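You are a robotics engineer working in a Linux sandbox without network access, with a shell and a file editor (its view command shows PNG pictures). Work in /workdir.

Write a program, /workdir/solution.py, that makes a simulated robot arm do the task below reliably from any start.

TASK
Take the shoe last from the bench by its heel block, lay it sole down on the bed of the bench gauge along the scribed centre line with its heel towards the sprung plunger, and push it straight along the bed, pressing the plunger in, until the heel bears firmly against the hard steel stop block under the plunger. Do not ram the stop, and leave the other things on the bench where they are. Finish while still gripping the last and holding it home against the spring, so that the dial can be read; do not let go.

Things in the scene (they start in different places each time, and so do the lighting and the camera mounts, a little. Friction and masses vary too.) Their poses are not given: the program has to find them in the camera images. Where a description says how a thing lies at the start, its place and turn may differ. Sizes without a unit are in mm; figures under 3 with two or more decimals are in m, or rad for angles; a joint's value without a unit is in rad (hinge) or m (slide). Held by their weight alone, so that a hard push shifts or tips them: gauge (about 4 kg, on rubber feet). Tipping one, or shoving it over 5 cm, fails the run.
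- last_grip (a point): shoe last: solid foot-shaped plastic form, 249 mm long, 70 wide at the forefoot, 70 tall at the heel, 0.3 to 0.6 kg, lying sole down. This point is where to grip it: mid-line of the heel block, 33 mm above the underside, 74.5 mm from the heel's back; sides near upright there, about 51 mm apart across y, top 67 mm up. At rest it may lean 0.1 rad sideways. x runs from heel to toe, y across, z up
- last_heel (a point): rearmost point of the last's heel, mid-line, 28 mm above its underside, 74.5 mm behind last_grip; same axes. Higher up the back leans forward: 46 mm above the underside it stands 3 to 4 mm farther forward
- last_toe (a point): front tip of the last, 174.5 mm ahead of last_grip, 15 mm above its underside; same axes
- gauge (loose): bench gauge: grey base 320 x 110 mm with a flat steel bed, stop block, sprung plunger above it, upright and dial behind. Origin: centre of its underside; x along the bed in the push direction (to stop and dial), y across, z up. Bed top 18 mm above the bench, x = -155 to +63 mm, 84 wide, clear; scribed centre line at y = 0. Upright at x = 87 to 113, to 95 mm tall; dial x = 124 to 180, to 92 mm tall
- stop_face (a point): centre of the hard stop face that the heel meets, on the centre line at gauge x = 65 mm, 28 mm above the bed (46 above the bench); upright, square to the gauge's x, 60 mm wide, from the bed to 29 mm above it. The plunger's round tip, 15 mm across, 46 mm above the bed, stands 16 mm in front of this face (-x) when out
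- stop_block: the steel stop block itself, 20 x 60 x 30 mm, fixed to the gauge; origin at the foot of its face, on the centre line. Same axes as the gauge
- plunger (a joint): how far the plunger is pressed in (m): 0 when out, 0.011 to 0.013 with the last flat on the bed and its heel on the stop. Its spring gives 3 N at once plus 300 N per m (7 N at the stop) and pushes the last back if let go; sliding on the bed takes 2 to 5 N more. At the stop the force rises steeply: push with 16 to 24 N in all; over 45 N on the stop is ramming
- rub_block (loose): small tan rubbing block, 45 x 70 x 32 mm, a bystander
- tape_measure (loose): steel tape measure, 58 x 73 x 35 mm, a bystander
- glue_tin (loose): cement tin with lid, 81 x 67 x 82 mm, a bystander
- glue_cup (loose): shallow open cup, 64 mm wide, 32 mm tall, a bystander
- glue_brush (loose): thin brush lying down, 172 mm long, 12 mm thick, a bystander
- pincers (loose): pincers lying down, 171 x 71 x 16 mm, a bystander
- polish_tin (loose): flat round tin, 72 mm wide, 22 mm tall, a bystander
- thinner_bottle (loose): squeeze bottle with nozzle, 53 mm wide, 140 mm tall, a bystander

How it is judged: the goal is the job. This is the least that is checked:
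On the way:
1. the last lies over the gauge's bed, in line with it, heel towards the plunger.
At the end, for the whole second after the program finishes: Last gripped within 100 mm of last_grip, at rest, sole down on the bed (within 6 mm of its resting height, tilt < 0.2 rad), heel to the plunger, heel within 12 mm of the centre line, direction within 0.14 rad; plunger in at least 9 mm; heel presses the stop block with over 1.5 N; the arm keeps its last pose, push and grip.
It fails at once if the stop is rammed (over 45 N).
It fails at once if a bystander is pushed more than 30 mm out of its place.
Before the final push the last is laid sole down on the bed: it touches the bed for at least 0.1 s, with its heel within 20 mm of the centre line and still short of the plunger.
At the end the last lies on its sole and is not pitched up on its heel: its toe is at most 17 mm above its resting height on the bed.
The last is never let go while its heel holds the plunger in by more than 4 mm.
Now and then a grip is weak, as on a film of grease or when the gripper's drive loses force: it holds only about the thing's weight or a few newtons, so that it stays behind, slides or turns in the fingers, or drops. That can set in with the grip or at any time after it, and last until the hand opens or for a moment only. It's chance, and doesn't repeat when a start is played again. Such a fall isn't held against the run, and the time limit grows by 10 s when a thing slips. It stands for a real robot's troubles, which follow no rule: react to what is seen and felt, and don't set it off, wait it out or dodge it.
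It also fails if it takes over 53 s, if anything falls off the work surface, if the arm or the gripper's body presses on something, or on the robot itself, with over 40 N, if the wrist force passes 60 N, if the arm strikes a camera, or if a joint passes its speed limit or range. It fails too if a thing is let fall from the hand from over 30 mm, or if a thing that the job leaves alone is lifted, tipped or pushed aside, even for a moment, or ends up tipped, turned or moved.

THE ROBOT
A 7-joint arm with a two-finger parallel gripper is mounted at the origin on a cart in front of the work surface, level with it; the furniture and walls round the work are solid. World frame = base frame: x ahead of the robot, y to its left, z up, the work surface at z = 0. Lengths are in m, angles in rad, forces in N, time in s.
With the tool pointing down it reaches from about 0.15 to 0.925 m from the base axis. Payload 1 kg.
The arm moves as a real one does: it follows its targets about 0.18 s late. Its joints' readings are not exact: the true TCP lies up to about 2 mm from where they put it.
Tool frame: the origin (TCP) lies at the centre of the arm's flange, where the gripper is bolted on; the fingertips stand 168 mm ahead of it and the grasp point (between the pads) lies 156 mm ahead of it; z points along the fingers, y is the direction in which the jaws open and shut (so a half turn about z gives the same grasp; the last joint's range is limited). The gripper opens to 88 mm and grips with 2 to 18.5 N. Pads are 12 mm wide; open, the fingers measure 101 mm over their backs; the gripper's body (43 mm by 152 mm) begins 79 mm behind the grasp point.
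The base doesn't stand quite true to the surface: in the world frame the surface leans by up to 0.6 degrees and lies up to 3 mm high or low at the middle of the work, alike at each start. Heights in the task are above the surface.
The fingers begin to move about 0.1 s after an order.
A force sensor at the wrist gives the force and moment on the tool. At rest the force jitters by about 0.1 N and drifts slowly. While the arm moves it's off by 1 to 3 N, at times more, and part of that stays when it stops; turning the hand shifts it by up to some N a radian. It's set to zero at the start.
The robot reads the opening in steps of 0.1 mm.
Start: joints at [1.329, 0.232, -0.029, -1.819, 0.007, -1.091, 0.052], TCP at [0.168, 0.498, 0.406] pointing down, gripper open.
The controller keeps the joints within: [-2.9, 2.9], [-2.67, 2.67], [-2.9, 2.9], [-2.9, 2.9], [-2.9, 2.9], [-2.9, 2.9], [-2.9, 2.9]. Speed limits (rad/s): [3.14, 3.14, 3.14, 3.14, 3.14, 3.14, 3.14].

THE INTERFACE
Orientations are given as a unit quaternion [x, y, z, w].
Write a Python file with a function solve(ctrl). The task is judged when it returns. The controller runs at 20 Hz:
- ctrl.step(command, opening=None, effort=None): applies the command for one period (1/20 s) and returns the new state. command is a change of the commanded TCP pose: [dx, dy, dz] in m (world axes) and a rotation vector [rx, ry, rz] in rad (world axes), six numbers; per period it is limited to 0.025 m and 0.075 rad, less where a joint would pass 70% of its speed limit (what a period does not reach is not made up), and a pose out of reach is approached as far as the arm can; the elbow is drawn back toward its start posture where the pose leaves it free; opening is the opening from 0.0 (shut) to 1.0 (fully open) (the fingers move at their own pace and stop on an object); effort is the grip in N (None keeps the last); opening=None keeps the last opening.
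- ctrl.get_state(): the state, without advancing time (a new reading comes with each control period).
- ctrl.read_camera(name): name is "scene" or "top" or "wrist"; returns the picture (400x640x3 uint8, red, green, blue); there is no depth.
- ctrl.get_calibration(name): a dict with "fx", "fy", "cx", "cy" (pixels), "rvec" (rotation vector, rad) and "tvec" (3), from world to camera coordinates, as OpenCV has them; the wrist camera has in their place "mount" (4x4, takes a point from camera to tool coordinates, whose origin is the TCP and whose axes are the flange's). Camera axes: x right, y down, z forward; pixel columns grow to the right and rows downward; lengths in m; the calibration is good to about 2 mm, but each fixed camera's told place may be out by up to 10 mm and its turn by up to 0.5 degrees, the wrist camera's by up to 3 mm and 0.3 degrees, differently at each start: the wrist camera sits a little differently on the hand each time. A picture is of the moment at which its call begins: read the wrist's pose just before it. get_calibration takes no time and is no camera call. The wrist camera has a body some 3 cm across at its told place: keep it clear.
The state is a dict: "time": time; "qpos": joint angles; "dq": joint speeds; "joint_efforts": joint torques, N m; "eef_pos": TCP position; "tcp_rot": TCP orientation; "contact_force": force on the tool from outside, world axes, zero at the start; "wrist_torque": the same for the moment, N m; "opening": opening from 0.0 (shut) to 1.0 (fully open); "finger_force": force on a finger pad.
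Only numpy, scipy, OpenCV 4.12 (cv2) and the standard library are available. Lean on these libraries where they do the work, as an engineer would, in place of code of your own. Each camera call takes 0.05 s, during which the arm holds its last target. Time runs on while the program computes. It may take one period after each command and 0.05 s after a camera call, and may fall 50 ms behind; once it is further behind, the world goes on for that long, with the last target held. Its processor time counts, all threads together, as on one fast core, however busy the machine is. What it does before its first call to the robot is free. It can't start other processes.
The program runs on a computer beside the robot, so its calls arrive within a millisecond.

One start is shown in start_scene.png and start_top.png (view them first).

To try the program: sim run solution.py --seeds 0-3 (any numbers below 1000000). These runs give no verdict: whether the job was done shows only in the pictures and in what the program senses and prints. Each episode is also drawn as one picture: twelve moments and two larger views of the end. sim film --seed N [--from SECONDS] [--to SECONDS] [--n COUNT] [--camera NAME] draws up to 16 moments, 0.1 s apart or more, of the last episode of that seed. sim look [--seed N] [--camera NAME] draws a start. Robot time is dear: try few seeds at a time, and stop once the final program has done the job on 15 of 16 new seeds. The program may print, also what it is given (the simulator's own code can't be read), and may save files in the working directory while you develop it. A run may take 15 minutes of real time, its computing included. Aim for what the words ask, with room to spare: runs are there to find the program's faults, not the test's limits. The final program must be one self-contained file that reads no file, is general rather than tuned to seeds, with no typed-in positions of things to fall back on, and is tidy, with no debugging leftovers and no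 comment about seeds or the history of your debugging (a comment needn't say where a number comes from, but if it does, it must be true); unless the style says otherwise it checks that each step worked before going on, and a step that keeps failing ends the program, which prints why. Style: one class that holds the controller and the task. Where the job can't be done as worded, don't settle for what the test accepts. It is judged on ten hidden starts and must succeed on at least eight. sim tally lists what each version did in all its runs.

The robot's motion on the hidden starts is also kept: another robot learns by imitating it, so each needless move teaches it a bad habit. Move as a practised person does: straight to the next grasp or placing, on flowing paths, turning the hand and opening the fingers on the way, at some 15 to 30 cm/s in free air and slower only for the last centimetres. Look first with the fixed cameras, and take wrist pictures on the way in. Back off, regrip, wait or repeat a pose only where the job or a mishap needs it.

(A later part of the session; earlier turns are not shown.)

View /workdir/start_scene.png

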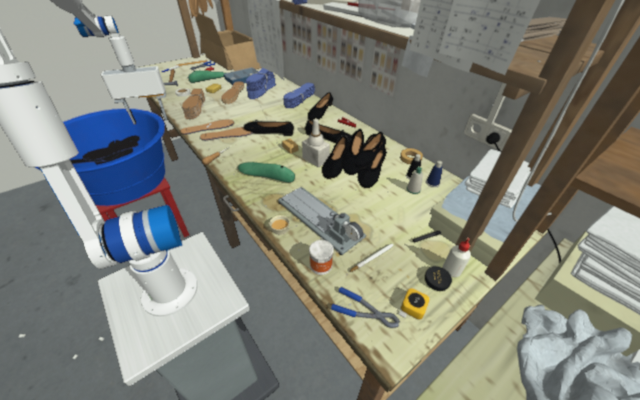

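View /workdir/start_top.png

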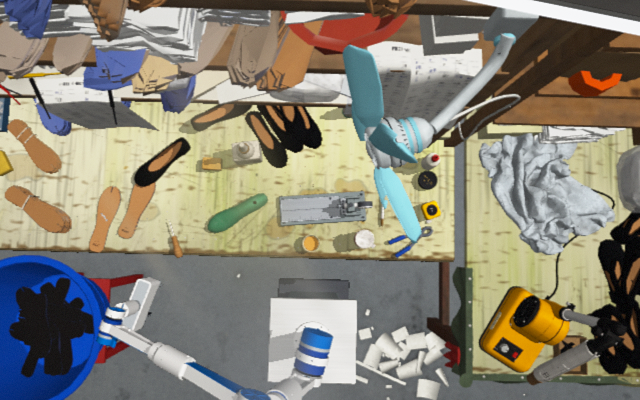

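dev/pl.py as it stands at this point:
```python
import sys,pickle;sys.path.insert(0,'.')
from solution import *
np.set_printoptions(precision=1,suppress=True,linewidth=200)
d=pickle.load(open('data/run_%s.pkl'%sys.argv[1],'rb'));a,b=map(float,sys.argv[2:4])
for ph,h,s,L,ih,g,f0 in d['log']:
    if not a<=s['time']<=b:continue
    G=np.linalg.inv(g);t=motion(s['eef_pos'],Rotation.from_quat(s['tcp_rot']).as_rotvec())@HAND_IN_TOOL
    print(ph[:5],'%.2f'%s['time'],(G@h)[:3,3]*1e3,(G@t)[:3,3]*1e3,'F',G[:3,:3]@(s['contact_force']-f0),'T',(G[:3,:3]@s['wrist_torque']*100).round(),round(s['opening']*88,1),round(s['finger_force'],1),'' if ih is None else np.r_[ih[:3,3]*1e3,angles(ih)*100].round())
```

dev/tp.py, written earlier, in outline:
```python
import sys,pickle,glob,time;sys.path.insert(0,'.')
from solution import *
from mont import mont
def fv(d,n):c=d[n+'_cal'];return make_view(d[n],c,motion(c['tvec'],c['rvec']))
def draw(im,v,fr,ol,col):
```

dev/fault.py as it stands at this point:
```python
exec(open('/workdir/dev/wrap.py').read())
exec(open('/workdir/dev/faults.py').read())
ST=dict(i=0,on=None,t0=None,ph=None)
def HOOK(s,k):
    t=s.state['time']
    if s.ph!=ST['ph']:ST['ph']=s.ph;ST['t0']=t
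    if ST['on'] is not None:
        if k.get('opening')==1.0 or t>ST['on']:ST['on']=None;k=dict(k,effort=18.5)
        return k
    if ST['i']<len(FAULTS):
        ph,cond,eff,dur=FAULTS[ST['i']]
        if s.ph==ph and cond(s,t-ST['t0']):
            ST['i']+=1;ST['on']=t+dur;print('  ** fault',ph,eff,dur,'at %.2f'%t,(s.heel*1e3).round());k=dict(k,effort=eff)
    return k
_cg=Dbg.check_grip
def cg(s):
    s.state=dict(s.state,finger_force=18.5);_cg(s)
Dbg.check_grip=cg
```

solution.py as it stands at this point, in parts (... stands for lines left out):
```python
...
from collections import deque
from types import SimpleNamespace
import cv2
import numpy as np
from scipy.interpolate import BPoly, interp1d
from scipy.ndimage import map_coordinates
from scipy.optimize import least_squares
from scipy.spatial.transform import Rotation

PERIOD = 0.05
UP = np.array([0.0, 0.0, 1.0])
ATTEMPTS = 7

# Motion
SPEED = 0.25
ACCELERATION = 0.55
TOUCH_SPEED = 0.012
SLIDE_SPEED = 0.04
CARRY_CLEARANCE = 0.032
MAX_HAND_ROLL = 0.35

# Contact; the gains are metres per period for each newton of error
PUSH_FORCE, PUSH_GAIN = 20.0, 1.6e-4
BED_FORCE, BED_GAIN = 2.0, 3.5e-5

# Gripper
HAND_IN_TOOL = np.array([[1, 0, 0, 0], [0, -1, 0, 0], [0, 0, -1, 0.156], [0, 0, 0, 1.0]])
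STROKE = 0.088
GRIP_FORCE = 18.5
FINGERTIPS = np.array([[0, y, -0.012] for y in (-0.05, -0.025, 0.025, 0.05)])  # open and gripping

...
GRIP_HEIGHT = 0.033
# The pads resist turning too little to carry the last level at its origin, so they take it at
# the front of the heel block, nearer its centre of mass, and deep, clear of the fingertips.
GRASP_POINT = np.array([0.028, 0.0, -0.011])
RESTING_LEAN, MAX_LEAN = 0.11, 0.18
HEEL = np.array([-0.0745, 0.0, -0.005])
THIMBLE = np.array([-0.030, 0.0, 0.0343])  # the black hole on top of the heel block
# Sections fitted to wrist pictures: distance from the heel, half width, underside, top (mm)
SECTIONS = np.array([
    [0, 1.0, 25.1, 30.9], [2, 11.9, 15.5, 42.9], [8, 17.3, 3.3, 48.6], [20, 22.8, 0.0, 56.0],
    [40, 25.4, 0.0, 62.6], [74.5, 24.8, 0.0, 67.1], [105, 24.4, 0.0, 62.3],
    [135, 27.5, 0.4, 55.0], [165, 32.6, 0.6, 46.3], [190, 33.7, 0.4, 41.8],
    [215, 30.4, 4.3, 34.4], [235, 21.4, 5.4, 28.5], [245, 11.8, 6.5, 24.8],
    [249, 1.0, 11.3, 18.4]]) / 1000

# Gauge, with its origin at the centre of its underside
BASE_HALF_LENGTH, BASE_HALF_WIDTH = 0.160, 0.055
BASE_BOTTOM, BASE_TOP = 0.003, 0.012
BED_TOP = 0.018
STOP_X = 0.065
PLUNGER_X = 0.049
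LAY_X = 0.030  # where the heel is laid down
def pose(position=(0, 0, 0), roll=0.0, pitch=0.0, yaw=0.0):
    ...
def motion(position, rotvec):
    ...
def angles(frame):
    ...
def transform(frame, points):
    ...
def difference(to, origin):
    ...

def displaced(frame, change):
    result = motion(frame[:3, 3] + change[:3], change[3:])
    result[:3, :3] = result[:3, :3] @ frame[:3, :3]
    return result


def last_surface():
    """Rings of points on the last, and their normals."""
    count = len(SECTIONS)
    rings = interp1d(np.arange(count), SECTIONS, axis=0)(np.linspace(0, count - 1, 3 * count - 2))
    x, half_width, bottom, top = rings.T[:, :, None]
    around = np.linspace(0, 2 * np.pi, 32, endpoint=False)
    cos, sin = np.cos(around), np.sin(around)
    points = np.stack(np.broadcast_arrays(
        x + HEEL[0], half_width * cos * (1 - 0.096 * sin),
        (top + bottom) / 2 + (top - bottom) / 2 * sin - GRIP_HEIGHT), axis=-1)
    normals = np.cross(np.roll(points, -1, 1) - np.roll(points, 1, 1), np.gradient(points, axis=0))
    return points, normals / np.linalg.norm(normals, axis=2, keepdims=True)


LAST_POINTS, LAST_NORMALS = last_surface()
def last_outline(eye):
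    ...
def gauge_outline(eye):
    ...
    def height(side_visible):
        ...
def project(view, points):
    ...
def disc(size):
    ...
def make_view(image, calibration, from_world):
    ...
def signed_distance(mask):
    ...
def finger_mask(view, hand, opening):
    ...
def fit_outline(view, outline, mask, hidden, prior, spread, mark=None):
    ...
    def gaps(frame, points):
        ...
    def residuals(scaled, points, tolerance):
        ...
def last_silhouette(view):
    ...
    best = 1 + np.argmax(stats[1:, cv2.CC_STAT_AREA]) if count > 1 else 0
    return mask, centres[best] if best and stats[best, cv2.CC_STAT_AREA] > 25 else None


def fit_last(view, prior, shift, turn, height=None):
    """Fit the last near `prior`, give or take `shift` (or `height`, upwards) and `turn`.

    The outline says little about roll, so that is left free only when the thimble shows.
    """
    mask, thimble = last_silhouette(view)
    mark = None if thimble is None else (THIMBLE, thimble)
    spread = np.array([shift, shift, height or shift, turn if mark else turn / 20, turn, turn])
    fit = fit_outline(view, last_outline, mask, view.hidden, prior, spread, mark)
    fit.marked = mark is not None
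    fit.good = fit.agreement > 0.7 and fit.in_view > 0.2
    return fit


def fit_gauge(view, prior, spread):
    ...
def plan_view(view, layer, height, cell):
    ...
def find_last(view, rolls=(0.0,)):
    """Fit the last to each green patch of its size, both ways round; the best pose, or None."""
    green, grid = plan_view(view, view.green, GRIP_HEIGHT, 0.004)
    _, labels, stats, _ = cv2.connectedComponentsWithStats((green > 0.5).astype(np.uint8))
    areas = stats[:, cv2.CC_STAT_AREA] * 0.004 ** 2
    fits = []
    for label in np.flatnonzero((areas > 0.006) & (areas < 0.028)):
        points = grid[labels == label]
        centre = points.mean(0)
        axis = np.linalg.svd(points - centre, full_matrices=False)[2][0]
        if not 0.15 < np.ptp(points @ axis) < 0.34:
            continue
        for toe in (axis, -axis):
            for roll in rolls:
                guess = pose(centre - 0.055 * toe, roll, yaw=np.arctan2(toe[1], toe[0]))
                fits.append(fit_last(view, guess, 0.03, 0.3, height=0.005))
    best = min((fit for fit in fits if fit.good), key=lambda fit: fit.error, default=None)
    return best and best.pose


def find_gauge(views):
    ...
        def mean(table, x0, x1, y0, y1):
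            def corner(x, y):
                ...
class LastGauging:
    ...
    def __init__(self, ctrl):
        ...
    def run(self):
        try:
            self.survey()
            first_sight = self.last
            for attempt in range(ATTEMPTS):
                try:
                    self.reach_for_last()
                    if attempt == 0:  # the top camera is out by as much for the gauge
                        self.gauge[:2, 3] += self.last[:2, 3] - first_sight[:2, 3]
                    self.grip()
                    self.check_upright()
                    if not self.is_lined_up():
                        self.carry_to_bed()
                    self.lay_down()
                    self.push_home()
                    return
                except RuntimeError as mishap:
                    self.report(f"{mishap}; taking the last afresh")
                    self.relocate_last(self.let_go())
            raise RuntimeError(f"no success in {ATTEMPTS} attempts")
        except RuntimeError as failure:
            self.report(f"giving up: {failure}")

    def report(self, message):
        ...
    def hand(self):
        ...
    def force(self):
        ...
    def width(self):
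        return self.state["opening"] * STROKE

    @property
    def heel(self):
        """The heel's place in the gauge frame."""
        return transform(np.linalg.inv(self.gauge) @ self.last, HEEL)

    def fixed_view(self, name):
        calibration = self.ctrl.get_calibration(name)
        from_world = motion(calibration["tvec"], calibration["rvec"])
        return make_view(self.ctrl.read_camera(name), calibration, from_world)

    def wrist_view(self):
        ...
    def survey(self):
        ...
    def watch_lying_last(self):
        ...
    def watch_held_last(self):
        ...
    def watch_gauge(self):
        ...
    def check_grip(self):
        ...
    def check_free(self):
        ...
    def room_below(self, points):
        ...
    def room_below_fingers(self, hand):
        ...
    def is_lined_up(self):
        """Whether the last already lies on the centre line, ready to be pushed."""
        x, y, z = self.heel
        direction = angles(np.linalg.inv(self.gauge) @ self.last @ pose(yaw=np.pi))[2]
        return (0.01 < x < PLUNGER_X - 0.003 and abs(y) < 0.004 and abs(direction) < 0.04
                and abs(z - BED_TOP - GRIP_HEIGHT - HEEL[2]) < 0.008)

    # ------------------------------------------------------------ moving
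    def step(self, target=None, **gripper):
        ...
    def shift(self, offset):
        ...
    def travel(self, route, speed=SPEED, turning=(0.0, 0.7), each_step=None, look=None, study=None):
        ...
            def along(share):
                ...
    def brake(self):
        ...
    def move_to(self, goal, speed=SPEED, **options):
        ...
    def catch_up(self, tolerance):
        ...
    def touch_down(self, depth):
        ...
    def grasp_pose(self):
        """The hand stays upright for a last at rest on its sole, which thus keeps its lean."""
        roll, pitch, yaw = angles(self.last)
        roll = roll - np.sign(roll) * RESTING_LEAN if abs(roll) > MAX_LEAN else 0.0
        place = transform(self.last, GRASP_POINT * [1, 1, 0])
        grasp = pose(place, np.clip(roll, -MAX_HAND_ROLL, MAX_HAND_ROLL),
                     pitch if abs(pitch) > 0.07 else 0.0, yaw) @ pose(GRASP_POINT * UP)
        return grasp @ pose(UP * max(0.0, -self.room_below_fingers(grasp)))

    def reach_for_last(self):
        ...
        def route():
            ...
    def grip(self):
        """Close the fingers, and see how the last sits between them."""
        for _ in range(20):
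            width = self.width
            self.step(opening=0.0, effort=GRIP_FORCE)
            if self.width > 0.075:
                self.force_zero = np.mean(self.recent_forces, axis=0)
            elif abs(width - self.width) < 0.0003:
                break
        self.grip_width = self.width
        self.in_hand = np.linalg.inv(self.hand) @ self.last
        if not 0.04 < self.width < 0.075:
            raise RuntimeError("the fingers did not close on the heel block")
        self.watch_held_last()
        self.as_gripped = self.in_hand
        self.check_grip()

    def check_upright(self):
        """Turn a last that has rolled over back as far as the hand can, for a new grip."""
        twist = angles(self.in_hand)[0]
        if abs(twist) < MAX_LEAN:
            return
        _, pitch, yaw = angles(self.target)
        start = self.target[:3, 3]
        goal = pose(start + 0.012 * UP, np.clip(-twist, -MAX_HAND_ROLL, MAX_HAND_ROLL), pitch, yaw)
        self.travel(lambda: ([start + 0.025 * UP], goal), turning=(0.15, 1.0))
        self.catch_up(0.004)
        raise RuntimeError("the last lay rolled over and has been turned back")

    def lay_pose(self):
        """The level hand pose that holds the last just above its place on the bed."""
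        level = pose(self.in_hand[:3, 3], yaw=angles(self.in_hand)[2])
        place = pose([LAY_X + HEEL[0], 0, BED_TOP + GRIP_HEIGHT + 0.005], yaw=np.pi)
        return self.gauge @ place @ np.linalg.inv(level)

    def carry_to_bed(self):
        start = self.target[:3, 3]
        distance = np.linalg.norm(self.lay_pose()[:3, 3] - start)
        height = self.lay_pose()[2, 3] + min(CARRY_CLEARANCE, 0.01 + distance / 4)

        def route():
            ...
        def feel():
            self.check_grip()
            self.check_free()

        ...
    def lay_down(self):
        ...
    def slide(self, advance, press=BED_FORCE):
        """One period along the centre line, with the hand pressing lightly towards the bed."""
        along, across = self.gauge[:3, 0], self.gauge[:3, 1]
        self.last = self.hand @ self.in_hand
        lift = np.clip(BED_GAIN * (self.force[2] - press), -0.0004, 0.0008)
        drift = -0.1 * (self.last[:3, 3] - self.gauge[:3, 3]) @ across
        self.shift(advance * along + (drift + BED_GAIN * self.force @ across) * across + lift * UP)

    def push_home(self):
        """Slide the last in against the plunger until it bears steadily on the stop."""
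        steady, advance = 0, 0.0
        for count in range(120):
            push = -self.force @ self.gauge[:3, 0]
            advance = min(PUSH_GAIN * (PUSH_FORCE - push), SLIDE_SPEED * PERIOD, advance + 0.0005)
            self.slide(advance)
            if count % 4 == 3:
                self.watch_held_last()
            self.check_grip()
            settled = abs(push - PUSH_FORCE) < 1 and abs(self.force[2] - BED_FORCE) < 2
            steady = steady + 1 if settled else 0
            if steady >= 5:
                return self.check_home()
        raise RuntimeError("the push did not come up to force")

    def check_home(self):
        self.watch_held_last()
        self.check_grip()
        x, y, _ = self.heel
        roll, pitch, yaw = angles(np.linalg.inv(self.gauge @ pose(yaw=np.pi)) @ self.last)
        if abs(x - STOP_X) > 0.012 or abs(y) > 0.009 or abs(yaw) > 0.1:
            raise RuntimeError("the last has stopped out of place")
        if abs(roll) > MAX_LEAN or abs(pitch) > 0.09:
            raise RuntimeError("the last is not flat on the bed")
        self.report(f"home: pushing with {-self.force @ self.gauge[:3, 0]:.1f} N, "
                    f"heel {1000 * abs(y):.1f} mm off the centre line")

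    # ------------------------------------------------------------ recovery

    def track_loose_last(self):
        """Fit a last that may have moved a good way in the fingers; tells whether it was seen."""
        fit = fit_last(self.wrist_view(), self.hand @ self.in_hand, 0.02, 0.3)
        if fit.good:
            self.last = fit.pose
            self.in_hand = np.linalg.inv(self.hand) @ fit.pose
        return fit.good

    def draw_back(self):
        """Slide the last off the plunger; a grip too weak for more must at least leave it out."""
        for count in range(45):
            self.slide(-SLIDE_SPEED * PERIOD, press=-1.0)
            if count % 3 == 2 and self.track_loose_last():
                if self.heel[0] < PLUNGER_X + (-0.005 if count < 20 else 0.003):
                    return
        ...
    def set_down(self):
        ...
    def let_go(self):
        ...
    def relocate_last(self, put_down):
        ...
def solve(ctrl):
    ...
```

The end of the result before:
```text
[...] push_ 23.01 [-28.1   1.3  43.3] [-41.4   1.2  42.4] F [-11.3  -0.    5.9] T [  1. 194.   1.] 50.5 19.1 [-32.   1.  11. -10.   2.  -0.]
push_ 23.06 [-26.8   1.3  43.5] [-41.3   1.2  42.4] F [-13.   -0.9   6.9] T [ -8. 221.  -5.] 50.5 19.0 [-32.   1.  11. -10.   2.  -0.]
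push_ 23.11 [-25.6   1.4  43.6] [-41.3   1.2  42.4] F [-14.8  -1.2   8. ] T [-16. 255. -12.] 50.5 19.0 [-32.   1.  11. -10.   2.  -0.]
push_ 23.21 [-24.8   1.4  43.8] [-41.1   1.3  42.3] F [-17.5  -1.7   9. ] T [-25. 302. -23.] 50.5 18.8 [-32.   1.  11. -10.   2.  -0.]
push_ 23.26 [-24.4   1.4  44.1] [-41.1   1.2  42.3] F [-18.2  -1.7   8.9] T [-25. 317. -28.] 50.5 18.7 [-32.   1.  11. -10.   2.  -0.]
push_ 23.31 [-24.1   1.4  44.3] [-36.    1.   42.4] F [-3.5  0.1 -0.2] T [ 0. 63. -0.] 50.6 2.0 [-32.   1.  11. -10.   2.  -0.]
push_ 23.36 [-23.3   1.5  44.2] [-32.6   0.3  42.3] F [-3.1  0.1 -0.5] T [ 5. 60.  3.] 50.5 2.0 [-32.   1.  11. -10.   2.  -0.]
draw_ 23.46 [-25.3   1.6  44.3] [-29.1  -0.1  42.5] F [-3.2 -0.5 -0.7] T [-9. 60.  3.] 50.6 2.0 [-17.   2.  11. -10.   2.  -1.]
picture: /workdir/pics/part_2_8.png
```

```bash
cd /workdir; python3 dev/pl.py 30993 28.4 30.3 | cut -c1-130 | awk 'NR%2'; python3 - <<'E'
s=open('solution.py').read()
s=s.replace('''            self.check_grip()
            settled =''','''            self.check_grip()
            if self.heel[0] > STOP_X + 0.012:
                raise RuntimeError("the gauge is sliding")
            settled =''').replace("ATTEMPTS = 7","ATTEMPTS = 1")
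open('solution.py','w').write(s)
E
sim run dev/wrap.py --seeds 7,8 | grep -v "reach_\| grip \|carry"; python3 dev/pl.py 59061 6.5 8.6 | cut -c1-130| awk 'NR%2'; sed -i 's/ATTEMPTS = 1/ATTEMPTS = 7/' solution.py
```

```text
push_ 28.42 [-35.9  -0.   42.7] [-45.   -0.6  42.1] F [-5.1 -0.1  0.9] T [ 2. 82.  0.] 50.5 18.4 [-25.   1.  13. -14.   3.   0.]
push_ 28.57 [-31.9   0.3  42.6] [-40.4  -0.7  42.1] F [-6.3 -0.   0.2] T [  2. 101.   1.] 50.5 18.4 [-25.   1.  14. -14.   4.   0.
push_ 28.67 [-27.9   0.6  42.5] [-37.7  -0.8  42.1] F [-6.9 -0.5 -0.1] T [  2. 116.  -0.] 50.5 18.4 [-25.   1.  14. -14.   4.   0.
push_ 28.82 [-24.    0.9  42.4] [-35.   -0.8  42. ] F [-10.5  -0.6   2.8] T [ -5. 176.  -7.] 50.5 18.4 [-25.   1.  13. -14.   4.  
push_ 28.92 [-21.2   1.2  42.4] [-34.9  -0.8  41.9] F [-13.6  -1.8   4.4] T [-28. 233. -18.] 50.5 18.5 [-25.   1.  13. -14.   4.  
push_ 29.07 [-19.5   1.3  42.7] [-34.7  -0.8  41.9] F [-16.9  -3.2   6.5] T [-48. 291. -32.] 50.5 18.6 [-24.   1.  14. -14.   4.  
push_ 29.17 [-18.7   1.4  43. ] [-34.7  -0.8  41.9] F [-18.3  -3.5   6.7] T [-54. 316. -38.] 50.5 18.6 [-24.   1.  14. -14.   4.  
push_ 29.32 [-17.8   1.5  43.3] [-33.2  -0.5  41.9] F [-15.1  -2.2   4.1] T [-32. 260. -29.] 50.5 18.6 [-25.   1.  14. -14.   4.  
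push_ 29.42 [-16.2   1.6  43.4] [-32.   -0.4  42. ] F [-15.5  -1.6   2.6] T [-23. 263. -26.] 50.5 18.5 [-25.   1.  14. -14.   4.  
push_ 29.57 [-14.7   1.7  43.4] [-30.1  -0.4  42. ] F [-14.4  -1.    0.6] T [-11. 247. -18.] 50.5 18.5 [-25.   1.  14. -14.   4.  
push_ 29.67 [-12.9   1.8  43.3] [-28.7  -0.3  42.1] F [-14.4  -1.2  -0.5] T [ -8. 250. -15.] 50.5 18.5 [-25.   1.  14. -14.   4.  
push_ 29.82 [-11.    1.9  43.1] [-26.3  -0.3  42.1] F [-13.7  -0.6  -1.6] T [ -3. 233. -11.] 50.5 18.4 [-24.   1.  14. -14.   4.  
push_ 29.92 [-9.   2.1 42.8] [-24.9  -0.3  42. ] F [-13.9  -0.5  -1.8] T [ -4. 238.  -8.] 50.5 18.4 [-24.   1.  14. -14.   4.  -0.
push_ 30.07 [-7.1  2.2 42.6] [-22.5  -0.1  42. ] F [-14.6  -1.1   0.1] T [-18. 246.  -8.] 50.5 18.4 [-24.   1.  14. -14.   4.  -0.
push_ 30.17 [-5.4  2.3 42.5] [-21.2  -0.   41.9] F [-14.7  -1.7   1.1] T [-24. 254.  -6.] 50.5 18.4 [-24.   1.  14. -14.   4.  -0.
seed 7: ran (11.92 s, 0.12 s of it while the program computed)
  peaks (forces smoothed over 0.04 s; joint_speed as a share of its limit): {'wrist_N': 18.4, 'joint_speed': 0.45}
  printed:
      log 30993
       5.07 lay_down       heel [31.7  2.5 54.8] rpy [-0.126  0.041 -0.005] ih [-27.02   0.82  14.16  -0.12   0.04   0.  ] F [-0.2 -1.3  3.7] w 50.5
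       7.97 push_home      heel [78.2  1.1 53.8] rpy [-0.122  0.035  0.007] ih [-26.83   0.84  14.12  -0.12   0.05   0.  ] F [-15.   -0.7   1.9] w 50.5
    8.0 s: the gauge is sliding; taking the last afresh
       9.72 draw_back      heel [45.7  1.2 56.5] rpy [-0.129  0.052 -0.007] ih [-26.36   0.75  14.19  -0.13   0.05   0.  ] F [ 0.2  0.1 -3.1] w 50.5
      10.12 set_down       heel [43.1  1.2 55.6] rpy [-0.129  0.046 -0.006] ih [-27.17   0.77  13.93  -0.13   0.05   0.  ] F [ 0.2 -1.1  4.3] w 50.5
      10.52 let_go         heel [41.3  1.6 53.7] rpy [-0.128  0.033 -0.005] ih None F [-0.2  0.  -0.1] w 85.1
      10.52 relocate_last  heel [41.7  2.1 49.1] rpy [-0.128  0.008 -0.005] ih None F [-0.2  0.  -0.1] w 85.1
    10.5 s: giving up: no success in 1 attempts
seed 8: ran (12.2 s, 0.15 s of it while the program computed)
  peaks (forces smoothed over 0.04 s; joint_speed as a share of its limit): {'wrist_N': 20.87, 'joint_speed': 0.32}
  printed:
      log 59061
       5.33 lay_down       heel [33.4 -1.8 49.8] rpy [-0.119  0.015 -0.002] ih [-29.73   1.03  12.17  -0.12   0.02   0.  ] F [-1.  -2.1  6.8] w 50.5
       8.28 push_home      heel [77.5  0.8 51.2] rpy [-0.112  0.025  0.006] ih [-27.13   1.02  13.27  -0.12   0.04  -0.  ] F [-15.4  -0.7   1.6] w 50.5
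    8.3 s: the gauge is sliding; taking the last afresh
       9.83 draw_back      heel [51.   0.6 54.7] rpy [-0.117  0.047 -0.005] ih [-27.11   0.98  13.43  -0.12   0.05   0.  ] F [ 0.2  0.2 -3.7] w 50.5
      10.38 set_down       heel [47.2  0.6 54.1] rpy [-0.117  0.043 -0.005] ih [-27.02   1.04  13.35  -0.12   0.04   0.  ] F [-0.2 -2.7  9.2] w 50.5
      10.78 let_go         heel [44.5  1.2 52.9] rpy [-0.118  0.034 -0.004] ih None F [ 0.1 -0.  -0. ] w 85.1
      10.78 relocate_last  heel [44.3  1.8 51.5] rpy [-0.117  0.029 -0.002] ih None F [ 0.1 -0.  -0. ] w 85.1
    10.8 s: giving up: no success in 1 attempts
seed 7 drawn, picture: /workdir/pics/film_32_7.png
seed 8 drawn, picture: /workdir/pics/film_32_8.png
2 run
push_ 6.53 [-35.4   0.6  41.5] [-43.7   0.1  41.4] F [-6.3 -1.1  4.1] T [ -8. 115.  -5.] 50.5 18.5 [-28.   1.  14. -12.   3.   0.]
push_ 6.68 [-31.4   0.8  41.6] [-39.3   0.1  41.3] F [-7.9 -0.9  3.6] T [ -9. 134.  -5.] 50.5 18.5 [-28.   1.  14. -12.   4.   0.]
push_ 6.78 [-27.6   0.9  41.8] [-37.9   0.1  41.3] F [-11.3  -1.5   5.9] T [-18. 196. -10.] 50.5 18.5 [-28.   1.  14. -12.   4.   
push_ 6.93 [-25.1   1.   42.1] [-37.6   0.1  41.2] F [-16.4  -2.7   8.8] T [-43. 286. -29.] 50.5 18.5 [-28.   1.  14. -12.   4.   
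push_ 7.03 [-24.1   0.9  42.6] [-37.6   0.1  41.2] F [-18.6  -3.    8.8] T [-44. 321. -35.] 50.5 18.6 [-28.   1.  14. -12.   4.   
push_ 7.18 [-23.7   0.9  43. ] [-36.4   0.2  41.3] F [-15.1  -2.1   4.8] T [-24. 263. -36.] 50.5 18.6 [-28.   1.  13. -12.   4.  -
push_ 7.28 [-22.2   0.9  43.2] [-35.5   0.3  41.3] F [-15.4  -1.5   3.2] T [-17. 269. -32.] 50.5 18.6 [-28.   1.  13. -12.   4.  -
push_ 7.43 [-20.8   1.   43.2] [-34.    0.3  41.4] F [-14.8  -1.6   2.2] T [-10. 255. -23.] 50.5 18.5 [-28.   1.  14. -12.   4.  -
push_ 7.53 [-19.2   1.   43.3] [-33.1   0.3  41.4] F [-15.2  -1.1   2.5] T [ -9. 263. -22.] 50.5 18.5 [-28.   1.  14. -12.   4.  -
push_ 7.68 [-17.6   1.   43.3] [-31.1   0.4  41.4] F [-14.6  -1.1   1.8] T [ -8. 251. -17.] 50.5 18.5 [-28.   1.  13. -12.   3.  -
push_ 7.78 [-16.    1.   43.3] [-30.1   0.4  41.4] F [-15.4  -0.9   1.9] T [ -7. 260. -17.] 50.5 18.5 [-28.   1.  13. -12.   3.  -
push_ 7.93 [-14.5   1.   43.3] [-28.1   0.5  41.3] F [-14.4  -1.    1.7] T [ -7. 251. -14.] 50.5 18.5 [-27.   1.  13. -12.   4.  -
push_ 8.03 [-12.8   1.   43.3] [-27.1   0.5  41.3] F [-15.3  -1.    1.9] T [ -7. 263. -13.] 50.5 18.5 [-27.   1.  13. -12.   4.  -
push_ 8.18 [-11.2   1.   43.3] [-25.    0.6  41.3] F [-14.4  -1.3   1.8] T [ -7. 252. -11.] 50.5 18.4 [-27.   1.  13. -12.   4.  -
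push_ 8.28 [-9.5  1.  43.3] [-23.9   0.7  41.3] F [-15.4  -0.7   1.6] T [ -4. 262.  -9.] 50.5 18.4 [-27.   1.  13. -12.   4.  -0.]
draw_ 8.38 [-13.5   1.   43.5] [-22.7   0.7  41.3] F [-13.6  -0.7   1.1] T [ -4. 234.  -8.] 50.5 18.4 [-27.   1.  13. -12.   4.  -
draw_ 8.53 [-17.5   0.9  43.6] [-22.7   0.7  41.4] F [-11.4  -0.6  -0.6] T [ -2. 192.  -0.] 50.5 18.4 [-27.   1.  13. -12.   4.  -
```

```bash
cd /workdir; cat > dev/fr.py <<'E'
import sys,pickle,glob;sys.path.insert(0,'.')
from solution import *
for f in sorted(glob.glob('data/run_*')):
    d=pickle.load(open(f,'rb'));R=[];W=[];cl=1
    for ph,h,s,L,ih,g,f0 in d['log']:
        if ih is None:continue
        G=np.linalg.inv(g);t=motion(s['eef_pos'],Rotation.from_quat(s['tcp_rot']).as_rotvec())@HAND_IN_TOOL;x=transform(G@t@ih,HEEL)[0];F=G[:3,:3]@(s['contact_force']-f0)
        if ph=='push_home' and .036<x<.047:R.append(F)
        if ph=='carry_to_bed':
            W.append(-F[2]);P=transform(G@t@ih,LAST_POINTS.reshape(-1,3))
            if x<0:cl=min(cl,np.linalg.norm(np.maximum(np.c_[abs(P[:,0])-.16,abs(P[:,1])-.055,P[:,2]-.018],0),axis=1).min())
    if R:R=np.mean(R,0);W=np.median(W);print(f,'W %.1f fric %.1f press %.1f mu %.2f clearance %.0f'%(W,-R[0],R[2],-R[0]/(W+R[2]),cl*1e3))
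E
python3 dev/fr.py
python3 - <<'E'
s=open('solution.py').read()
def rep(a,b):
    global s
    assert s.count(a)==1,a
    s=s.replace(a,b)
rep('''PUSH_FORCE, PUSH_GAIN = 20.0, 1.6e-4
BED_FORCE, BED_GAIN = 2.0, 3.5e-5
''','''PUSH_FORCE, PUSH_GAIN = 19.0, 1.6e-4
BED_FORCE, BED_GAIN = 2.0, 3.5e-5
STOP_FELT = 12.0  # more than the plunger and the bed resist
BEARING_FORCE = 12.0  # down on the bed at the full push, so that the gauge's feet hold
''')
a=s.index("    def push_home");b=s.index("    def check_home")
s=s[:a]+'''    def push_home(self):
        """Slide the last in against the plunger until it bears steadily on the stop.

        The hand bears down as the push rises. Should the gauge creep all the same, it bears
        down harder and pushes a little less.
        """
        along = self.gauge[:3, 0]
        advance, contact = 0.0, None
        held = deque(maxlen=6)  # where the hand has been since the forces came right
        for count in range(120):
            push, place = -self.force @ along, self.hand[:3, 3] @ along
            if contact is None and push > STOP_FELT:
                contact = place
            creep = 0.0 if contact is None else np.clip((place - contact - 0.001) / 0.002, 0, 1)
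            goal = PUSH_FORCE - 1.5 * creep
            press = np.interp(push, [8, 16], [BED_FORCE, BEARING_FORCE * (1 + creep / 2)])

            if abs(push - goal) < 1 and abs(self.force[2] - press) < 2:
                held.append(place)
            else:
                held.clear()
            if len(held) == held.maxlen and np.ptp(held) < 0.0003:
                return self.check_home()

            advance = min(PUSH_GAIN * (goal - push), SLIDE_SPEED * PERIOD, advance + 0.0005)
            self.slide(advance, press)
            if count % 4 == 3:
                self.watch_held_last()
                self.check_gauge_stays(push)
            self.check_grip()
        raise RuntimeError("the push did not come up to force")

    def check_gauge_stays(self, push):
        overrun = self.heel[0] - STOP_X
        if overrun > 0.012:
            if push > STOP_FELT:
                self.gauge = self.gauge @ pose([overrun, 0, 0])
            raise RuntimeError("the heel has gone on past the stop's place")

'''+s[b:]
open('solution.py','w').write(s)
E
sim run dev/wrap.py --seeds 7,8 | grep -v "reach_\| grip \|carry"; python3 dev/pl.py 59061 6.5 8.6 | cut -c1-130
```

```text
data/run_16469.pkl W 4.3 fric 2.4 press 4.8 mu 0.27 clearance 25
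data/run_20962.pkl W 3.1 fric 2.3 press 4.6 mu 0.30 clearance 26
data/run_30993.pkl W 3.3 fric 1.4 press 3.5 mu 0.21 clearance 26
data/run_45449.pkl W 3.8 fric 1.3 press 4.5 mu 0.15 clearance 30
data/run_59061.pkl W 3.9 fric 1.2 press 3.1 mu 0.17 clearance 28
data/run_66744.pkl W 4.7 fric 1.8 press 3.9 mu 0.21 clearance 28
seed 7: ran (8.89 s, 0.14 s of it while the program computed)
  peaks (forces smoothed over 0.04 s; joint_speed as a share of its limit): {'wrist_N': 22.2, 'joint_speed': 0.45}
  printed:
      log 30993
       5.08 lay_down       heel [31.4  2.6 54.4] rpy [-0.123  0.038 -0.003] ih [-27.31   0.77  13.97  -0.12   0.04   0.  ] F [-0.5 -1.2  3.9] w 50.5
    7.5 s: home: pushing with 19.1 N, heel 0.0 mm off the centre line
       7.48 push_home      heel [64.7  0.  54.5] rpy [-0.119  0.039  0.002] ih [-26.82   1.    14.76  -0.12   0.05  -0.  ] F [-19.1  -4.4  11.1] w 50.5
seed 8: ran (8.71 s, 0.16 s of it while the program computed)
  peaks (forces smoothed over 0.04 s; joint_speed as a share of its limit): {'wrist_N': 23.73, 'joint_speed': 0.32}
  printed:
      log 59061
       5.31 lay_down       heel [32.2 -1.2 51.9] rpy [-0.12   0.029 -0.001] ih [-27.75   1.06  13.26  -0.12   0.03   0.  ] F [-1.1 -1.3  6.2] w 50.5
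    7.4 s: home: pushing with 19.5 N, heel 0.5 mm off the centre line
       7.36 push_home      heel [65.1 -0.5 50.2] rpy [-0.112  0.02  -0.001] ih [-28.06   1.39  12.78  -0.12   0.03  -0.01] F [-19.5  -4.   12.7] w 50.5
seed 7 drawn, picture: /workdir/pics/film_34_7.png
seed 8 drawn, picture: /workdir/pics/film_34_8.png
2 run
push_ 6.51 [-34.5   0.8  41.6] [-43.    0.2  41.4] F [-6.4 -0.2  4.2] T [ -8. 118.  -3.] 50.5 18.5 [-28.   1.  15. -12.   4.   0.]
push_ 6.56 [-32.5   0.9  41.7] [-41.5   0.1  41.4] F [-7.2 -0.3  3.9] T [ -8. 125.  -5.] 50.5 18.5 [-28.   1.  15. -12.   4.   0.]
push_ 6.66 [-30.6   1.   41.8] [-38.6   0.1  41.4] F [-8.  -0.7  4.1] T [ -9. 138.  -4.] 50.5 18.5 [-28.   1.  13. -12.   3.   0.]
push_ 6.71 [-28.8   1.   41.9] [-38.    0.2  41.4] F [-10.6  -0.8   5.5] T [-15. 183.  -7.] 50.5 18.5 [-28.   1.  13. -12.   3.   
push_ 6.76 [-27.5   1.1  41.9] [-38.    0.1  41.3] F [-12.2  -1.4   6.7] T [-26. 209. -14.] 50.5 18.5 [-28.   1.  13. -12.   3.   
push_ 6.81 [-26.4   1.1  41.9] [-37.9   0.1  41.3] F [-13.8  -2.2   7.6] T [-33. 242. -18.] 50.5 18.5 [-28.   1.  13. -12.   3.   
push_ 6.91 [-25.6   1.1  41.8] [-37.8   0.2  41.3] F [-16.6  -2.8   9.7] T [-48. 290. -31.] 50.5 18.5 [-28.   1.  13. -12.   3.  -
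push_ 6.96 [-25.2   1.1  41.7] [-37.8   0.2  41.3] F [-17.5  -3.1  10.4] T [-54. 305. -33.] 50.5 18.6 [-28.   1.  13. -12.   3.  -
push_ 7.01 [-25.    1.1  41.7] [-37.7   0.2  41.2] F [-18.4  -3.3  11.2] T [-58. 319. -36.] 50.5 18.6 [-28.   1.  13. -12.   3.  -
push_ 7.06 [-24.9   1.   41.6] [-37.7   0.2  41.2] F [-19.   -3.6  11.6] T [-64. 330. -36.] 50.5 18.6 [-28.   1.  13. -12.   3.  -
push_ 7.16 [-24.9   1.   41.6] [-37.7   0.2  41.2] F [-19.6  -3.9  12.4] T [-68. 339. -39.] 50.5 18.6 [-28.   1.  13. -12.   3.  -
push_ 7.21 [-25.    0.9  41.6] [-37.7   0.2  41.2] F [-19.6  -4.   12.6] T [-69. 342. -40.] 50.5 18.6 [-28.   1.  13. -12.   3.  -
push_ 7.26 [-25.1   0.8  41.7] [-37.7   0.2  41.2] F [-19.6  -3.9  12.5] T [-67. 342. -40.] 50.5 18.6 [-28.   1.  13. -12.   3.  -
push_ 7.31 [-25.2   0.8  41.7] [-37.7   0.2  41.2] F [-19.6  -3.9  12.7] T [-68. 340. -41.] 50.5 18.6 [-28.   1.  13. -12.   3.  -
```

```bash
cd /workdir; cat > dev/refit.py <<'E'
from tp import *
import solution as S_
from scipy.sparse import lil_matrix
runs=[]
for f in sorted(glob.glob('data/run_*')):
    d=pickle.load(open(f,'rb'));sh=[s for s in d['shots'] if s[0]=='reach_for_last'];L=d['log'][sh[-1][3]][3];V=[]
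    for ph,st,j,i in sh[-7:]:
        v=wv(st,cv2.imdecode(j,1),d['wrist_cal']);m,th=last_silhouette(v);V.append((v,signed_distance(m),th))
    runs.append((L,V))
d=pickle.load(open('data/survey.pkl','rb'));V=[]
for tag,st,im in d['shots']:
    if tag=='last':v=wv(st,im,d['wrist_cal']);m,th=last_silhouette(v);V.append((v,signed_distance(m),th))
runs.append((pose([.4905,.301,.035],-.115,.015,1.84),V))
X=np.array([0,2,8,20,40,58,74.5,90,105,120,135,150,165,178,190,203,215,226,235,245,249])/1e3;n=len(X)
S0=np.stack([np.interp(X,SECTIONS[:,0],SECTIONS[:,k]) for k in(1,2,3)])
def setm(p):
    S_.SECTIONS=np.c_[X,(S0+p[:3*n].reshape(3,n)*1e-3).T];return S_.last_surface()
def parts(p):return p[3*n:].reshape(len(runs),12)*np.tile([1e-3]*3+[.01]*3,2)
def cam(v,q):
    w=SimpleNamespace(**vars(v));w.from_world=motion(q[6:9],q[9:])@v.from_world;return w
p=np.zeros(3*n+12*len(runs))
for it in range(3):
    P,N=setm(p);rims=[]
    for (L,V),q in zip(runs,parts(p)):
        F=L@motion(q[:3],q[3:6])
        for v,sd,th in V:
            w=cam(v,q);eye=np.linalg.inv(w.from_world@F)[:3,3];f=(N*(P-eye)).sum(2);idx=np.arange(f.size).reshape(f.shape);f=f.ravel()
            a=np.r_[idx.ravel(),idx[:-1].ravel()];b=np.r_[np.roll(idx,-1,1).ravel(),idx[1:].ravel()];k=f[a]*f[b]<0;a,b=a[k],b[k];t=(f[a]/(f[a]-f[b]))[:,None]
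            Q=P.reshape(-1,3);u=project(w,transform(F,Q[a]*(1-t)+Q[b]*t));c,r=np.clip(u,0,[639,399]).astype(int).T;ok=((u>4)&(u<[635,395])).all(1)&(v.hidden[r,c]==0);rims.append((a[ok],b[ok],t[ok]))
    def res(p):
        Q=setm(p)[0].reshape(-1,3);out=[];i=0
        for (L,V),q in zip(runs,parts(p)):
            F=L@motion(q[:3],q[3:6])
            for v,sd,th in V:
                a,b,t=rims[i];i+=1;w=cam(v,q);out.append(map_coordinates(sd,project(w,transform(F,Q[a]*(1-t)+Q[b]*t)).T[::-1],float,order=1,mode='nearest')/.6)
                if th is not None:out.append((project(w,transform(F,THIMBLE))-th))
            out+=[q[6:9]/.001,q[9:]/.002,[(angles(F)[1]-.01)/.002,(F[2,3]-.034)/.001]]
        s=p[:3*n].reshape(3,n);out+=[s.ravel()*.7,s[1]*1.5,np.diff(s,2).ravel()*.7]
        return np.concatenate(out)
    r=least_squares(res,p,loss='soft_l1',max_nfev=8);print(np.mean(abs(res(p))),np.mean(abs(r.fun)));p=r.x
setm(p);print(np.round(S_.SECTIONS*1e3,1).tolist());np.save('data/sec.npy',S_.SECTIONS)
for (L,V),q in zip(runs,parts(p)):print(f6(L@motion(q[:3],q[3:6])),q[6:])
E
cat > dev/roll.py <<'E'
from tp import *
import solution as S_
for name in('old','new'):
  if name=='new':S_.SECTIONS=np.load('data/sec.npy');S_.LAST_POINTS,S_.LAST_NORMALS=S_.last_surface()
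  for f in sorted(glob.glob('data/run_*')):
    d=pickle.load(open(f,'rb'));R=[]
    for ph,st,j,i in d['shots']:
        if ph!='push_home':continue
        v=wv(st,cv2.imdecode(j,1),d['wrist_cal']);h=motion(st['eef_pos'],Rotation.from_quat(st['tcp_rot']).as_rotvec())@HAND_IN_TOOL;m,_=last_silhouette(v)
        fit=fit_outline(v,last_outline,m,v.hidden,h@pose([-.028,0,.011]),np.array([.006]*3+[.3,.1,.1]));R.append(np.r_[f6(np.linalg.inv(h)@fit.pose),fit.error])
    print(name,np.mean(R,0),np.std(R,0)[:5])
E
time python3 dev/refit.py; python3 dev/roll.py
```

```text
1.371825425037547 0.6015359390375836
0.607283911456226 0.6015406708192982
1.6872982105794951 0.8083684561009067
[[0.0, -5.6, 39.6, 39.1], [2.0, 8.7, 36.8, 41.3], [8.0, 15.8, 3.0, 47.9], [20.0, 21.7, 0.1, 56.1], [40.0, 24.4, 0.6, 63.8], [58.0, 25.2, 0.7, 67.9], [74.5, 24.1, 0.5, 68.0], [90.0, 23.9, 0.7, 65.9], [105.0, 24.4, 1.2, 62.6], [120.0, 24.8, 1.6, 59.2], [135.0, 27.0, 1.7, 55.2], [150.0, 29.8, 1.9, 50.6], [165.0, 32.1, 2.1, 46.0], [178.0, 32.6, 2.3, 43.6], [190.0, 33.4, 2.1, 41.3], [203.0, 32.3, 3.0, 37.4], [215.0, 29.1, 4.3, 34.4], [226.0, 26.5, 4.7, 31.5], [235.0, 20.3, 5.4, 28.6], [245.0, 11.6, 6.7, 23.9], [249.0, 1.3, 11.3, 16.4]]
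[ 0.4776  0.2751  0.0372 -0.1366  0.0095  1.3653] [ 0.0004  0.0006 -0.0027  0.0036 -0.0041 -0.0067]
[ 0.4293  0.2823  0.0346 -0.117   0.0109  1.5703] [ 0.0007 -0.001  -0.0015  0.0016 -0.001  -0.0022]
[ 0.465   0.2984  0.0368 -0.1184  0.018   1.954 ] [-0.0006  0.0004 -0.0017  0.0022  0.0009 -0.0038]
[ 0.4456  0.2581  0.034  -0.1157  0.0105  1.1778] [ 0.      0.0011  0.0002  0.0011 -0.0005 -0.0053]
[ 0.4705  0.2546  0.0356 -0.1208  0.0102  1.4155] [ 0.0001  0.0013 -0.0006  0.0009  0.0049  0.0018]
[ 0.4928  0.301   0.0375 -0.1472  0.0128  1.8516] [-0.0001  0.0017 -0.0012  0.0035 -0.0062 -0.0013]
[ 0.4895  0.3014  0.0361 -0.1182  0.0136  1.8394] [ 0.0017  0.0012 -0.0004 -0.0019 -0.0023 -0.0081]
old [-0.0283 -0.0009  0.0127 -0.0823  0.0364 -0.0045  0.6358] [0.0005 0.0002 0.0006 0.0433 0.0087]
old [-0.0291 -0.0006  0.012  -0.0622  0.0313 -0.0084  0.707 ] [0.0007 0.0001 0.0008 0.0545 0.0113]
old [-0.0279  0.0008  0.013  -0.0656  0.0349 -0.009   0.6825] [0.0009 0.0002 0.0008 0.0585 0.0094]
old [-0.0285  0.      0.0128 -0.0734  0.0295 -0.0073  0.6574] [0.0006 0.0002 0.0007 0.0444 0.0088]
old [-0.0282  0.0011  0.013  -0.0715  0.0332 -0.0078  0.6564] [0.0004 0.0002 0.0008 0.0472 0.01  ]
old [-0.0287 -0.0009  0.0122 -0.0947  0.025  -0.0049  0.6383] [0.0006 0.0001 0.0006 0.0559 0.0095]
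new [-0.0291 -0.001   0.0122 -0.1244  0.0182  0.0013  0.3527] [0.0004 0.0002 0.0005 0.0257 0.007 ]
new [-0.0295 -0.0006  0.0122 -0.1027  0.0207 -0.0027  0.3427] [0.0003 0.0002 0.0004 0.0197 0.0086]
new [-0.0277  0.0007  0.0138 -0.0936  0.031  -0.0043  0.3838] [0.0004 0.0001 0.0006 0.0266 0.0092]
new [-0.0288 -0.0001  0.0131 -0.093   0.0215 -0.0041  0.3249] [0.0003 0.0001 0.0006 0.0249 0.007 ]
new [-0.0284  0.001   0.013  -0.1085  0.0199 -0.0019  0.3655] [0.0003 0.0001 0.0005 0.0216 0.0084]
new [-0.0291 -0.001   0.012  -0.1177  0.0118 -0.0014  0.3249] [0.0004 0.0001 0.0006 0.0387 0.006 ]

real	0m41.860s
user	0m57.855s
sys	0m0.576s
```

```bash
cd /workdir; python3 - <<'E'
import numpy as np,textwrap
s=open('solution.py').read()
def rep(a,b):
    global s
    assert s.count(a)==1,a
    s=s.replace(a,b)
T=np.round(np.load('data/sec.npy')*1e3,1);T[0]=[0,1,25.1,30.9];T[1]=[2,11,15.5,42.5]
rows=['[%g, %.1f, %.1f, %.1f]'%tuple(r) for r in T]
a=s.index('SECTIONS = np.array([');b=s.index('# Gauge, with')
s=s[:a]+'SECTIONS = np.array([\n'+',\n'.join('    '+', '.join(rows[i:i+3]) for i in range(0,len(rows),3))+']) / 1000\n\n'+s[b:]
rep("3 * count - 2","2 * count - 1")
rep("    The outline says little about roll, so that is left free only when the thimble shows.","    The outline says less about roll, so that is held closer unless the thimble shows.")
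rep("turn / 20","turn / 4")
rep("BEARING_FORCE * (1 + creep / 2)","BEARING_FORCE * (1 + creep / 2)")
rep("np.interp(push, [8, 16]","np.interp(push, [11, 17]")
rep("STOP_FELT = 12.0","STOP_FELT = 13.0")
rep("if abs(x - STOP_X) > 0.012 or","if not -0.008 < x - STOP_X < 0.012 or")
rep('''    best = min((fit for fit in fits if fit.good), key=lambda fit: fit.error, default=None)
''','''
    def misfit(fit):  # a last on its sole should show its thimble
        return fit.error * (2 if not fit.marked and abs(angles(fit.pose)[0]) < 0.5 else 1)

    best = min((fit for fit in fits if fit.good), key=misfit, default=None)
''')
rep('''        self.watch_held_last()
        self.as_gripped = self.in_hand
''','''        if not self.track_loose_last():
            raise RuntimeError("the last does not show between the fingers")
        self.as_gripped = self.in_hand
''')
rep("if abs(twist) < MAX_LEAN:","if abs(twist) < RESTING_LEAN + 0.15:")
rep('''        """The level hand pose that holds the last just above its place on the bed."""
        level = pose(self.in_hand[:3, 3], yaw=angles(self.in_hand)[2])
''','''        """The hand pose that holds the last, sole down, just above its place on the bed."""
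        roll = excess_lean(angles(self.as_gripped)[0])
        level = pose(self.in_hand[:3, 3], roll, yaw=angles(self.in_hand)[2])
''')
rep('''        roll = roll - np.sign(roll) * RESTING_LEAN if abs(roll) > MAX_LEAN else 0.0
''','''        roll = np.clip(excess_lean(roll), -MAX_HAND_ROLL, MAX_HAND_ROLL)
''')
rep('''        grasp = pose(place, np.clip(roll, -MAX_HAND_ROLL, MAX_HAND_ROLL),
                     pitch if abs(pitch) > 0.07 else 0.0, yaw) @ pose(GRASP_POINT * UP)
''','''        grasp = pose(place, roll, pitch if abs(pitch) > 0.07 else 0.0, yaw) @ pose(GRASP_POINT * UP)
''')
rep('''def last_surface():''','''def excess_lean(roll):
    """The part of a roll that is more than the last has at rest on its sole."""
    return roll - np.sign(roll) * RESTING_LEAN if abs(roll) > MAX_LEAN else 0.0


def last_surface():''')
rep('''        direction = angles(np.linalg.inv(self.gauge) @ self.last @ pose(yaw=np.pi))[2]
        return (0.01 < x < PLUNGER_X - 0.003 and abs(y) < 0.004 and abs(direction) < 0.04
                and abs(z - BED_TOP - GRIP_HEIGHT - HEEL[2]) < 0.008)
''','''        return (0.01 < x < PLUNGER_X - 0.003 and abs(y) < 0.004
                and abs(z - BED_TOP - GRIP_HEIGHT - HEEL[2]) < 0.008
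                and (np.abs(self.attitude) < [MAX_LEAN, 0.07, 0.04]).all())
''')
rep('''    def fixed_view(self''','''    @property
    def attitude(self):
        """The last's roll, pitch and yaw from lying square on the bed, heel to the stop."""
        return angles(np.linalg.inv(self.gauge @ pose(yaw=np.pi)) @ self.last)

    def fixed_view(self''')
rep("roll, pitch, yaw = angles(np.linalg.inv(self.gauge @ pose(yaw=np.pi)) @ self.last)\n        if not","roll, pitch, yaw = self.attitude\n        if not")
open('solution.py','w').write(s)
E
cat > dev/toss.py <<'E'
exec(open('/workdir/dev/wrap.py').read())
exec(open('/workdir/dev/tosses.py').read())
_c=Dbg.carry_to_bed
def carry(s):
    if not TOSS:return _c(s)
    kind,a,b=TOSS.pop(0);print('  ** toss',kind,a,b)
    if kind=='roll':g=pose(s.target[:3,3]+UP*.04,a,0,angles(s.target)[2]);st=s.target[:3,3];s.travel(lambda:([st+UP*.06],g),turning=(.3,1))
    else:
        g=pose(UP*.03)@s.lay_pose()@pose([a,b,0]);st=s.target[:3,3];s.travel(lambda:([st+UP*.08],g))
    s.catch_up(.004);s.watch_held_last()
    for i in range(5):s.step(opening=.85)
    if kind=='roll':s.move_to(pose(s.target[:3,3]+UP*.04,0,0,angles(s.target)[2]))
    else:
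        for i in range(3):s.step()
    for i in range(4):s.step(opening=0)
    s.check_grip();s.watch_held_last();s.check_grip()
Dbg.carry_to_bed=carry
E
echo "TOSS=[('roll',.75,0),('edge',.1,.04),('edge',.02,0)]" > dev/tosses.py; sim run dev/toss.py --seeds 9,10 | cut -c1-175
```

```text
seed 9: ran (18.4 s, 0.1 s of it while the program computed)
  peaks (forces smoothed over 0.04 s; joint_speed as a share of its limit): {'wrist_N': 50.49, 'joint_speed': 0.48}
  printed:
      log 69393
       2.65 reach_for_last heel [-228.2  111.9   31.3] rpy [-0.134  0.001  0.25 ] ih None F [-1.2  0.4 -0.1] w 88.1
       3.05 grip           heel [-233.4  125.    32.9] rpy [-0.141  0.003  0.254] ih [-28.33  -1.23  12.06  -0.14   0.     0.  ] F [ 0.2 -0.4  2.2] w 50.5
      ** toss roll 0.75 0
    7.0 s: the grip has given way; taking the last afresh
      10.45 set_down       heel [-235.   128.9   35.9] rpy [-0.12   0.04   0.351] ih [-28.15   2.03 -66.84  -0.12   0.04   0.1 ] F [ 0.  -0.1 -0.2] w 0.4
      11.15 let_go         heel [-233.   127.8   29.3] rpy [-0.091  0.     0.341] ih None F [ 0.1 -0.1 -0.2] w 86.5
      11.15 relocate_last  heel [-234.   128.8   34.6] rpy [-0.13   0.028  0.35 ] ih None F [ 0.1 -0.1 -0.2] w 86.5
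      11.95 reach_for_last heel [-232.3  129.4   32. ] rpy [-0.13   0.004  0.351] ih None F [ 0.   0.1 -0.4] w 88.1
      12.35 grip           heel [-232.5  131.1   32.4] rpy [-0.145  0.001  0.354] ih [-30.11  -1.16  11.41  -0.15   0.     0.  ] F [-0.7 -0.2  2.1] w 50.5
      ** toss edge 0.1 0.04
    14.6 s: the grip has given way; taking the last afresh
      15.10 let_go         heel [-72.1 -37.9  85.1] rpy [-0.149  0.03  -0.004] ih None F [ 0.   0.4 -0. ] w 86.3
      17.05 relocate_last  heel [-72.1 -37.9  85.1] rpy [-0.149  0.03  -0.004] ih None F [ 0.4 -0.4 -0.2] w 88.1
    17.1 s: giving up: the last is nowhere to be seen
seed 10: ran (27.77 s, 0.37 s of it while the program computed)
  peaks (forces smoothed over 0.04 s; joint_speed as a share of its limit): {'wrist_N': 21.94, 'joint_speed': 0.45}
  printed:
      log 23121
       2.77 reach_for_last heel [-231.5  -93.2   32.5] rpy [-0.128  0.014  0.414] ih None F [ 0.6 -0.  -0.4] w 88.1
       3.17 grip           heel [-242.6  -94.6   33.1] rpy [-0.124  0.018  0.412] ih [-29.18   1.7   11.96  -0.12   0.02  -0.  ] F [-0.1 -0.4  3.6] w 50.5
      ** toss roll 0.75 0
    7.2 s: the grip has given way; taking the last afresh
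      10.57 set_down       heel [-241.9  -90.5   32.8] rpy [-0.139  0.026  0.543] ih [-32.23   7.35 -68.03  -0.14   0.03   0.13] F [-0.  -0.2 -0.4] w 0.4
      11.27 let_go         heel [-242.2  -89.1   35.3] rpy [-0.11   0.033  0.547] ih None F [ 0.  -0.2  0. ] w 86.5
      11.27 relocate_last  heel [-241.8  -89.7   32.3] rpy [-0.131  0.021  0.544] ih None F [ 0.  -0.2  0. ] w 86.5
      12.47 reach_for_last heel [-241.1  -88.9   32.2] rpy [-0.129  0.013  0.546] ih None F [ 0.1 -0.5 -0.4] w 88.1
      12.87 grip           heel [-240.9  -89.5   32.4] rpy [-0.136  0.014  0.546] ih [-29.81   1.75  11.22  -0.13   0.02   0.  ] F [-0.1  0.5  1.7] w 50.5
      ** toss edge 0.1 0.04
    15.2 s: the grip has given way; taking the last afresh
      15.32 set_down       heel [-86.1 -52.4  59.4] rpy [-0.237  0.166 -0.037] ih [-15.03  12.19 -23.91  -0.24   0.17  -0.04] F [-0.7 -1.7  1.6] w 45.4
      15.82 let_go         heel [-87.9 -39.9  54.8] rpy [-0.292  0.116  0.009] ih None F [-0.2 -0.  -0.1] w 86.5
      16.97 relocate_last  heel [-89.9 -49.5  54.4] rpy [-0.399  0.128 -0.08 ] ih None F [-0.1 -0.1 -0.1] w 88.1
      18.44 reach_for_last heel [-89.7 -49.7  55.2] rpy [-0.404  0.118 -0.078] ih None F [-0.5 -0.2 -0.2] w 88.1
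      18.84 grip           heel [-89.8 -50.8  54.9] rpy [-0.408  0.116 -0.08 ] ih [-29.04   1.58  10.7   -0.11  -0.    -0.  ] F [-0.7 -0.3  2.9] w 50.6
      ** toss edge 0.02 0
    20.8 s: the grip has given way; taking the last afresh
      20.94 set_down       heel [  8.8 -11.2  48.4] rpy [-0.156 -0.002 -0.084] ih [-27.99   8.86 -23.46  -0.15  -0.    -0.08] F [0.1 0.7 4. ] w 39.2
      21.39 let_go         heel [ 9.  -4.6 48. ] rpy [-0.156 -0.005 -0.061] ih None F [-0.1 -0.1  0.5] w 85.3
      21.39 relocate_last  heel [ 10.3 -14.3  48.5] rpy [-0.183 -0.003 -0.146] ih None F [-0.1 -0.1  0.5] w 85.3
      22.24 reach_for_last heel [ 10.6 -14.   48.4] rpy [-0.188 -0.001 -0.143] ih None F [-0.3 -0.   0.5] w 88.1
      22.64 grip           heel [ 10.6 -14.8  48.8] rpy [-0.199  0.002 -0.143] ih [-28.83   1.71  10.41  -0.12   0.     0.  ] F [0.1 0.1 1.9] w 50.3
      23.39 carry_to_bed   heel [25.2 -4.4 62.5] rpy [-0.135  0.034 -0.035] ih [-28.92   1.82  10.96  -0.12   0.03  -0.  ] F [-0.4 -0.6 -6. ] w 50.5
      23.89 lay_down       heel [29.8  1.7 49.7] rpy [-0.127  0.015  0.   ] ih [-28.67   1.73  10.39  -0.12   0.02   0.  ] F [-0.9 -2.   4.4] w 50.5
    26.3 s: home: pushing with 18.6 N, heel 0.2 mm off the centre line
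      26.34 push_home      heel [65.6 -0.2 49. ] rpy [-0.132  0.011  0.007] ih [-28.35   1.87  10.76  -0.14   0.03  -0.  ] F [-18.6  -5.2  11.6] w 50.5
seed 9 drawn, picture: /workdir/pics/film_36_9.png
seed 10 drawn, picture: /workdir/pics/film_36_10.png
2 run
```

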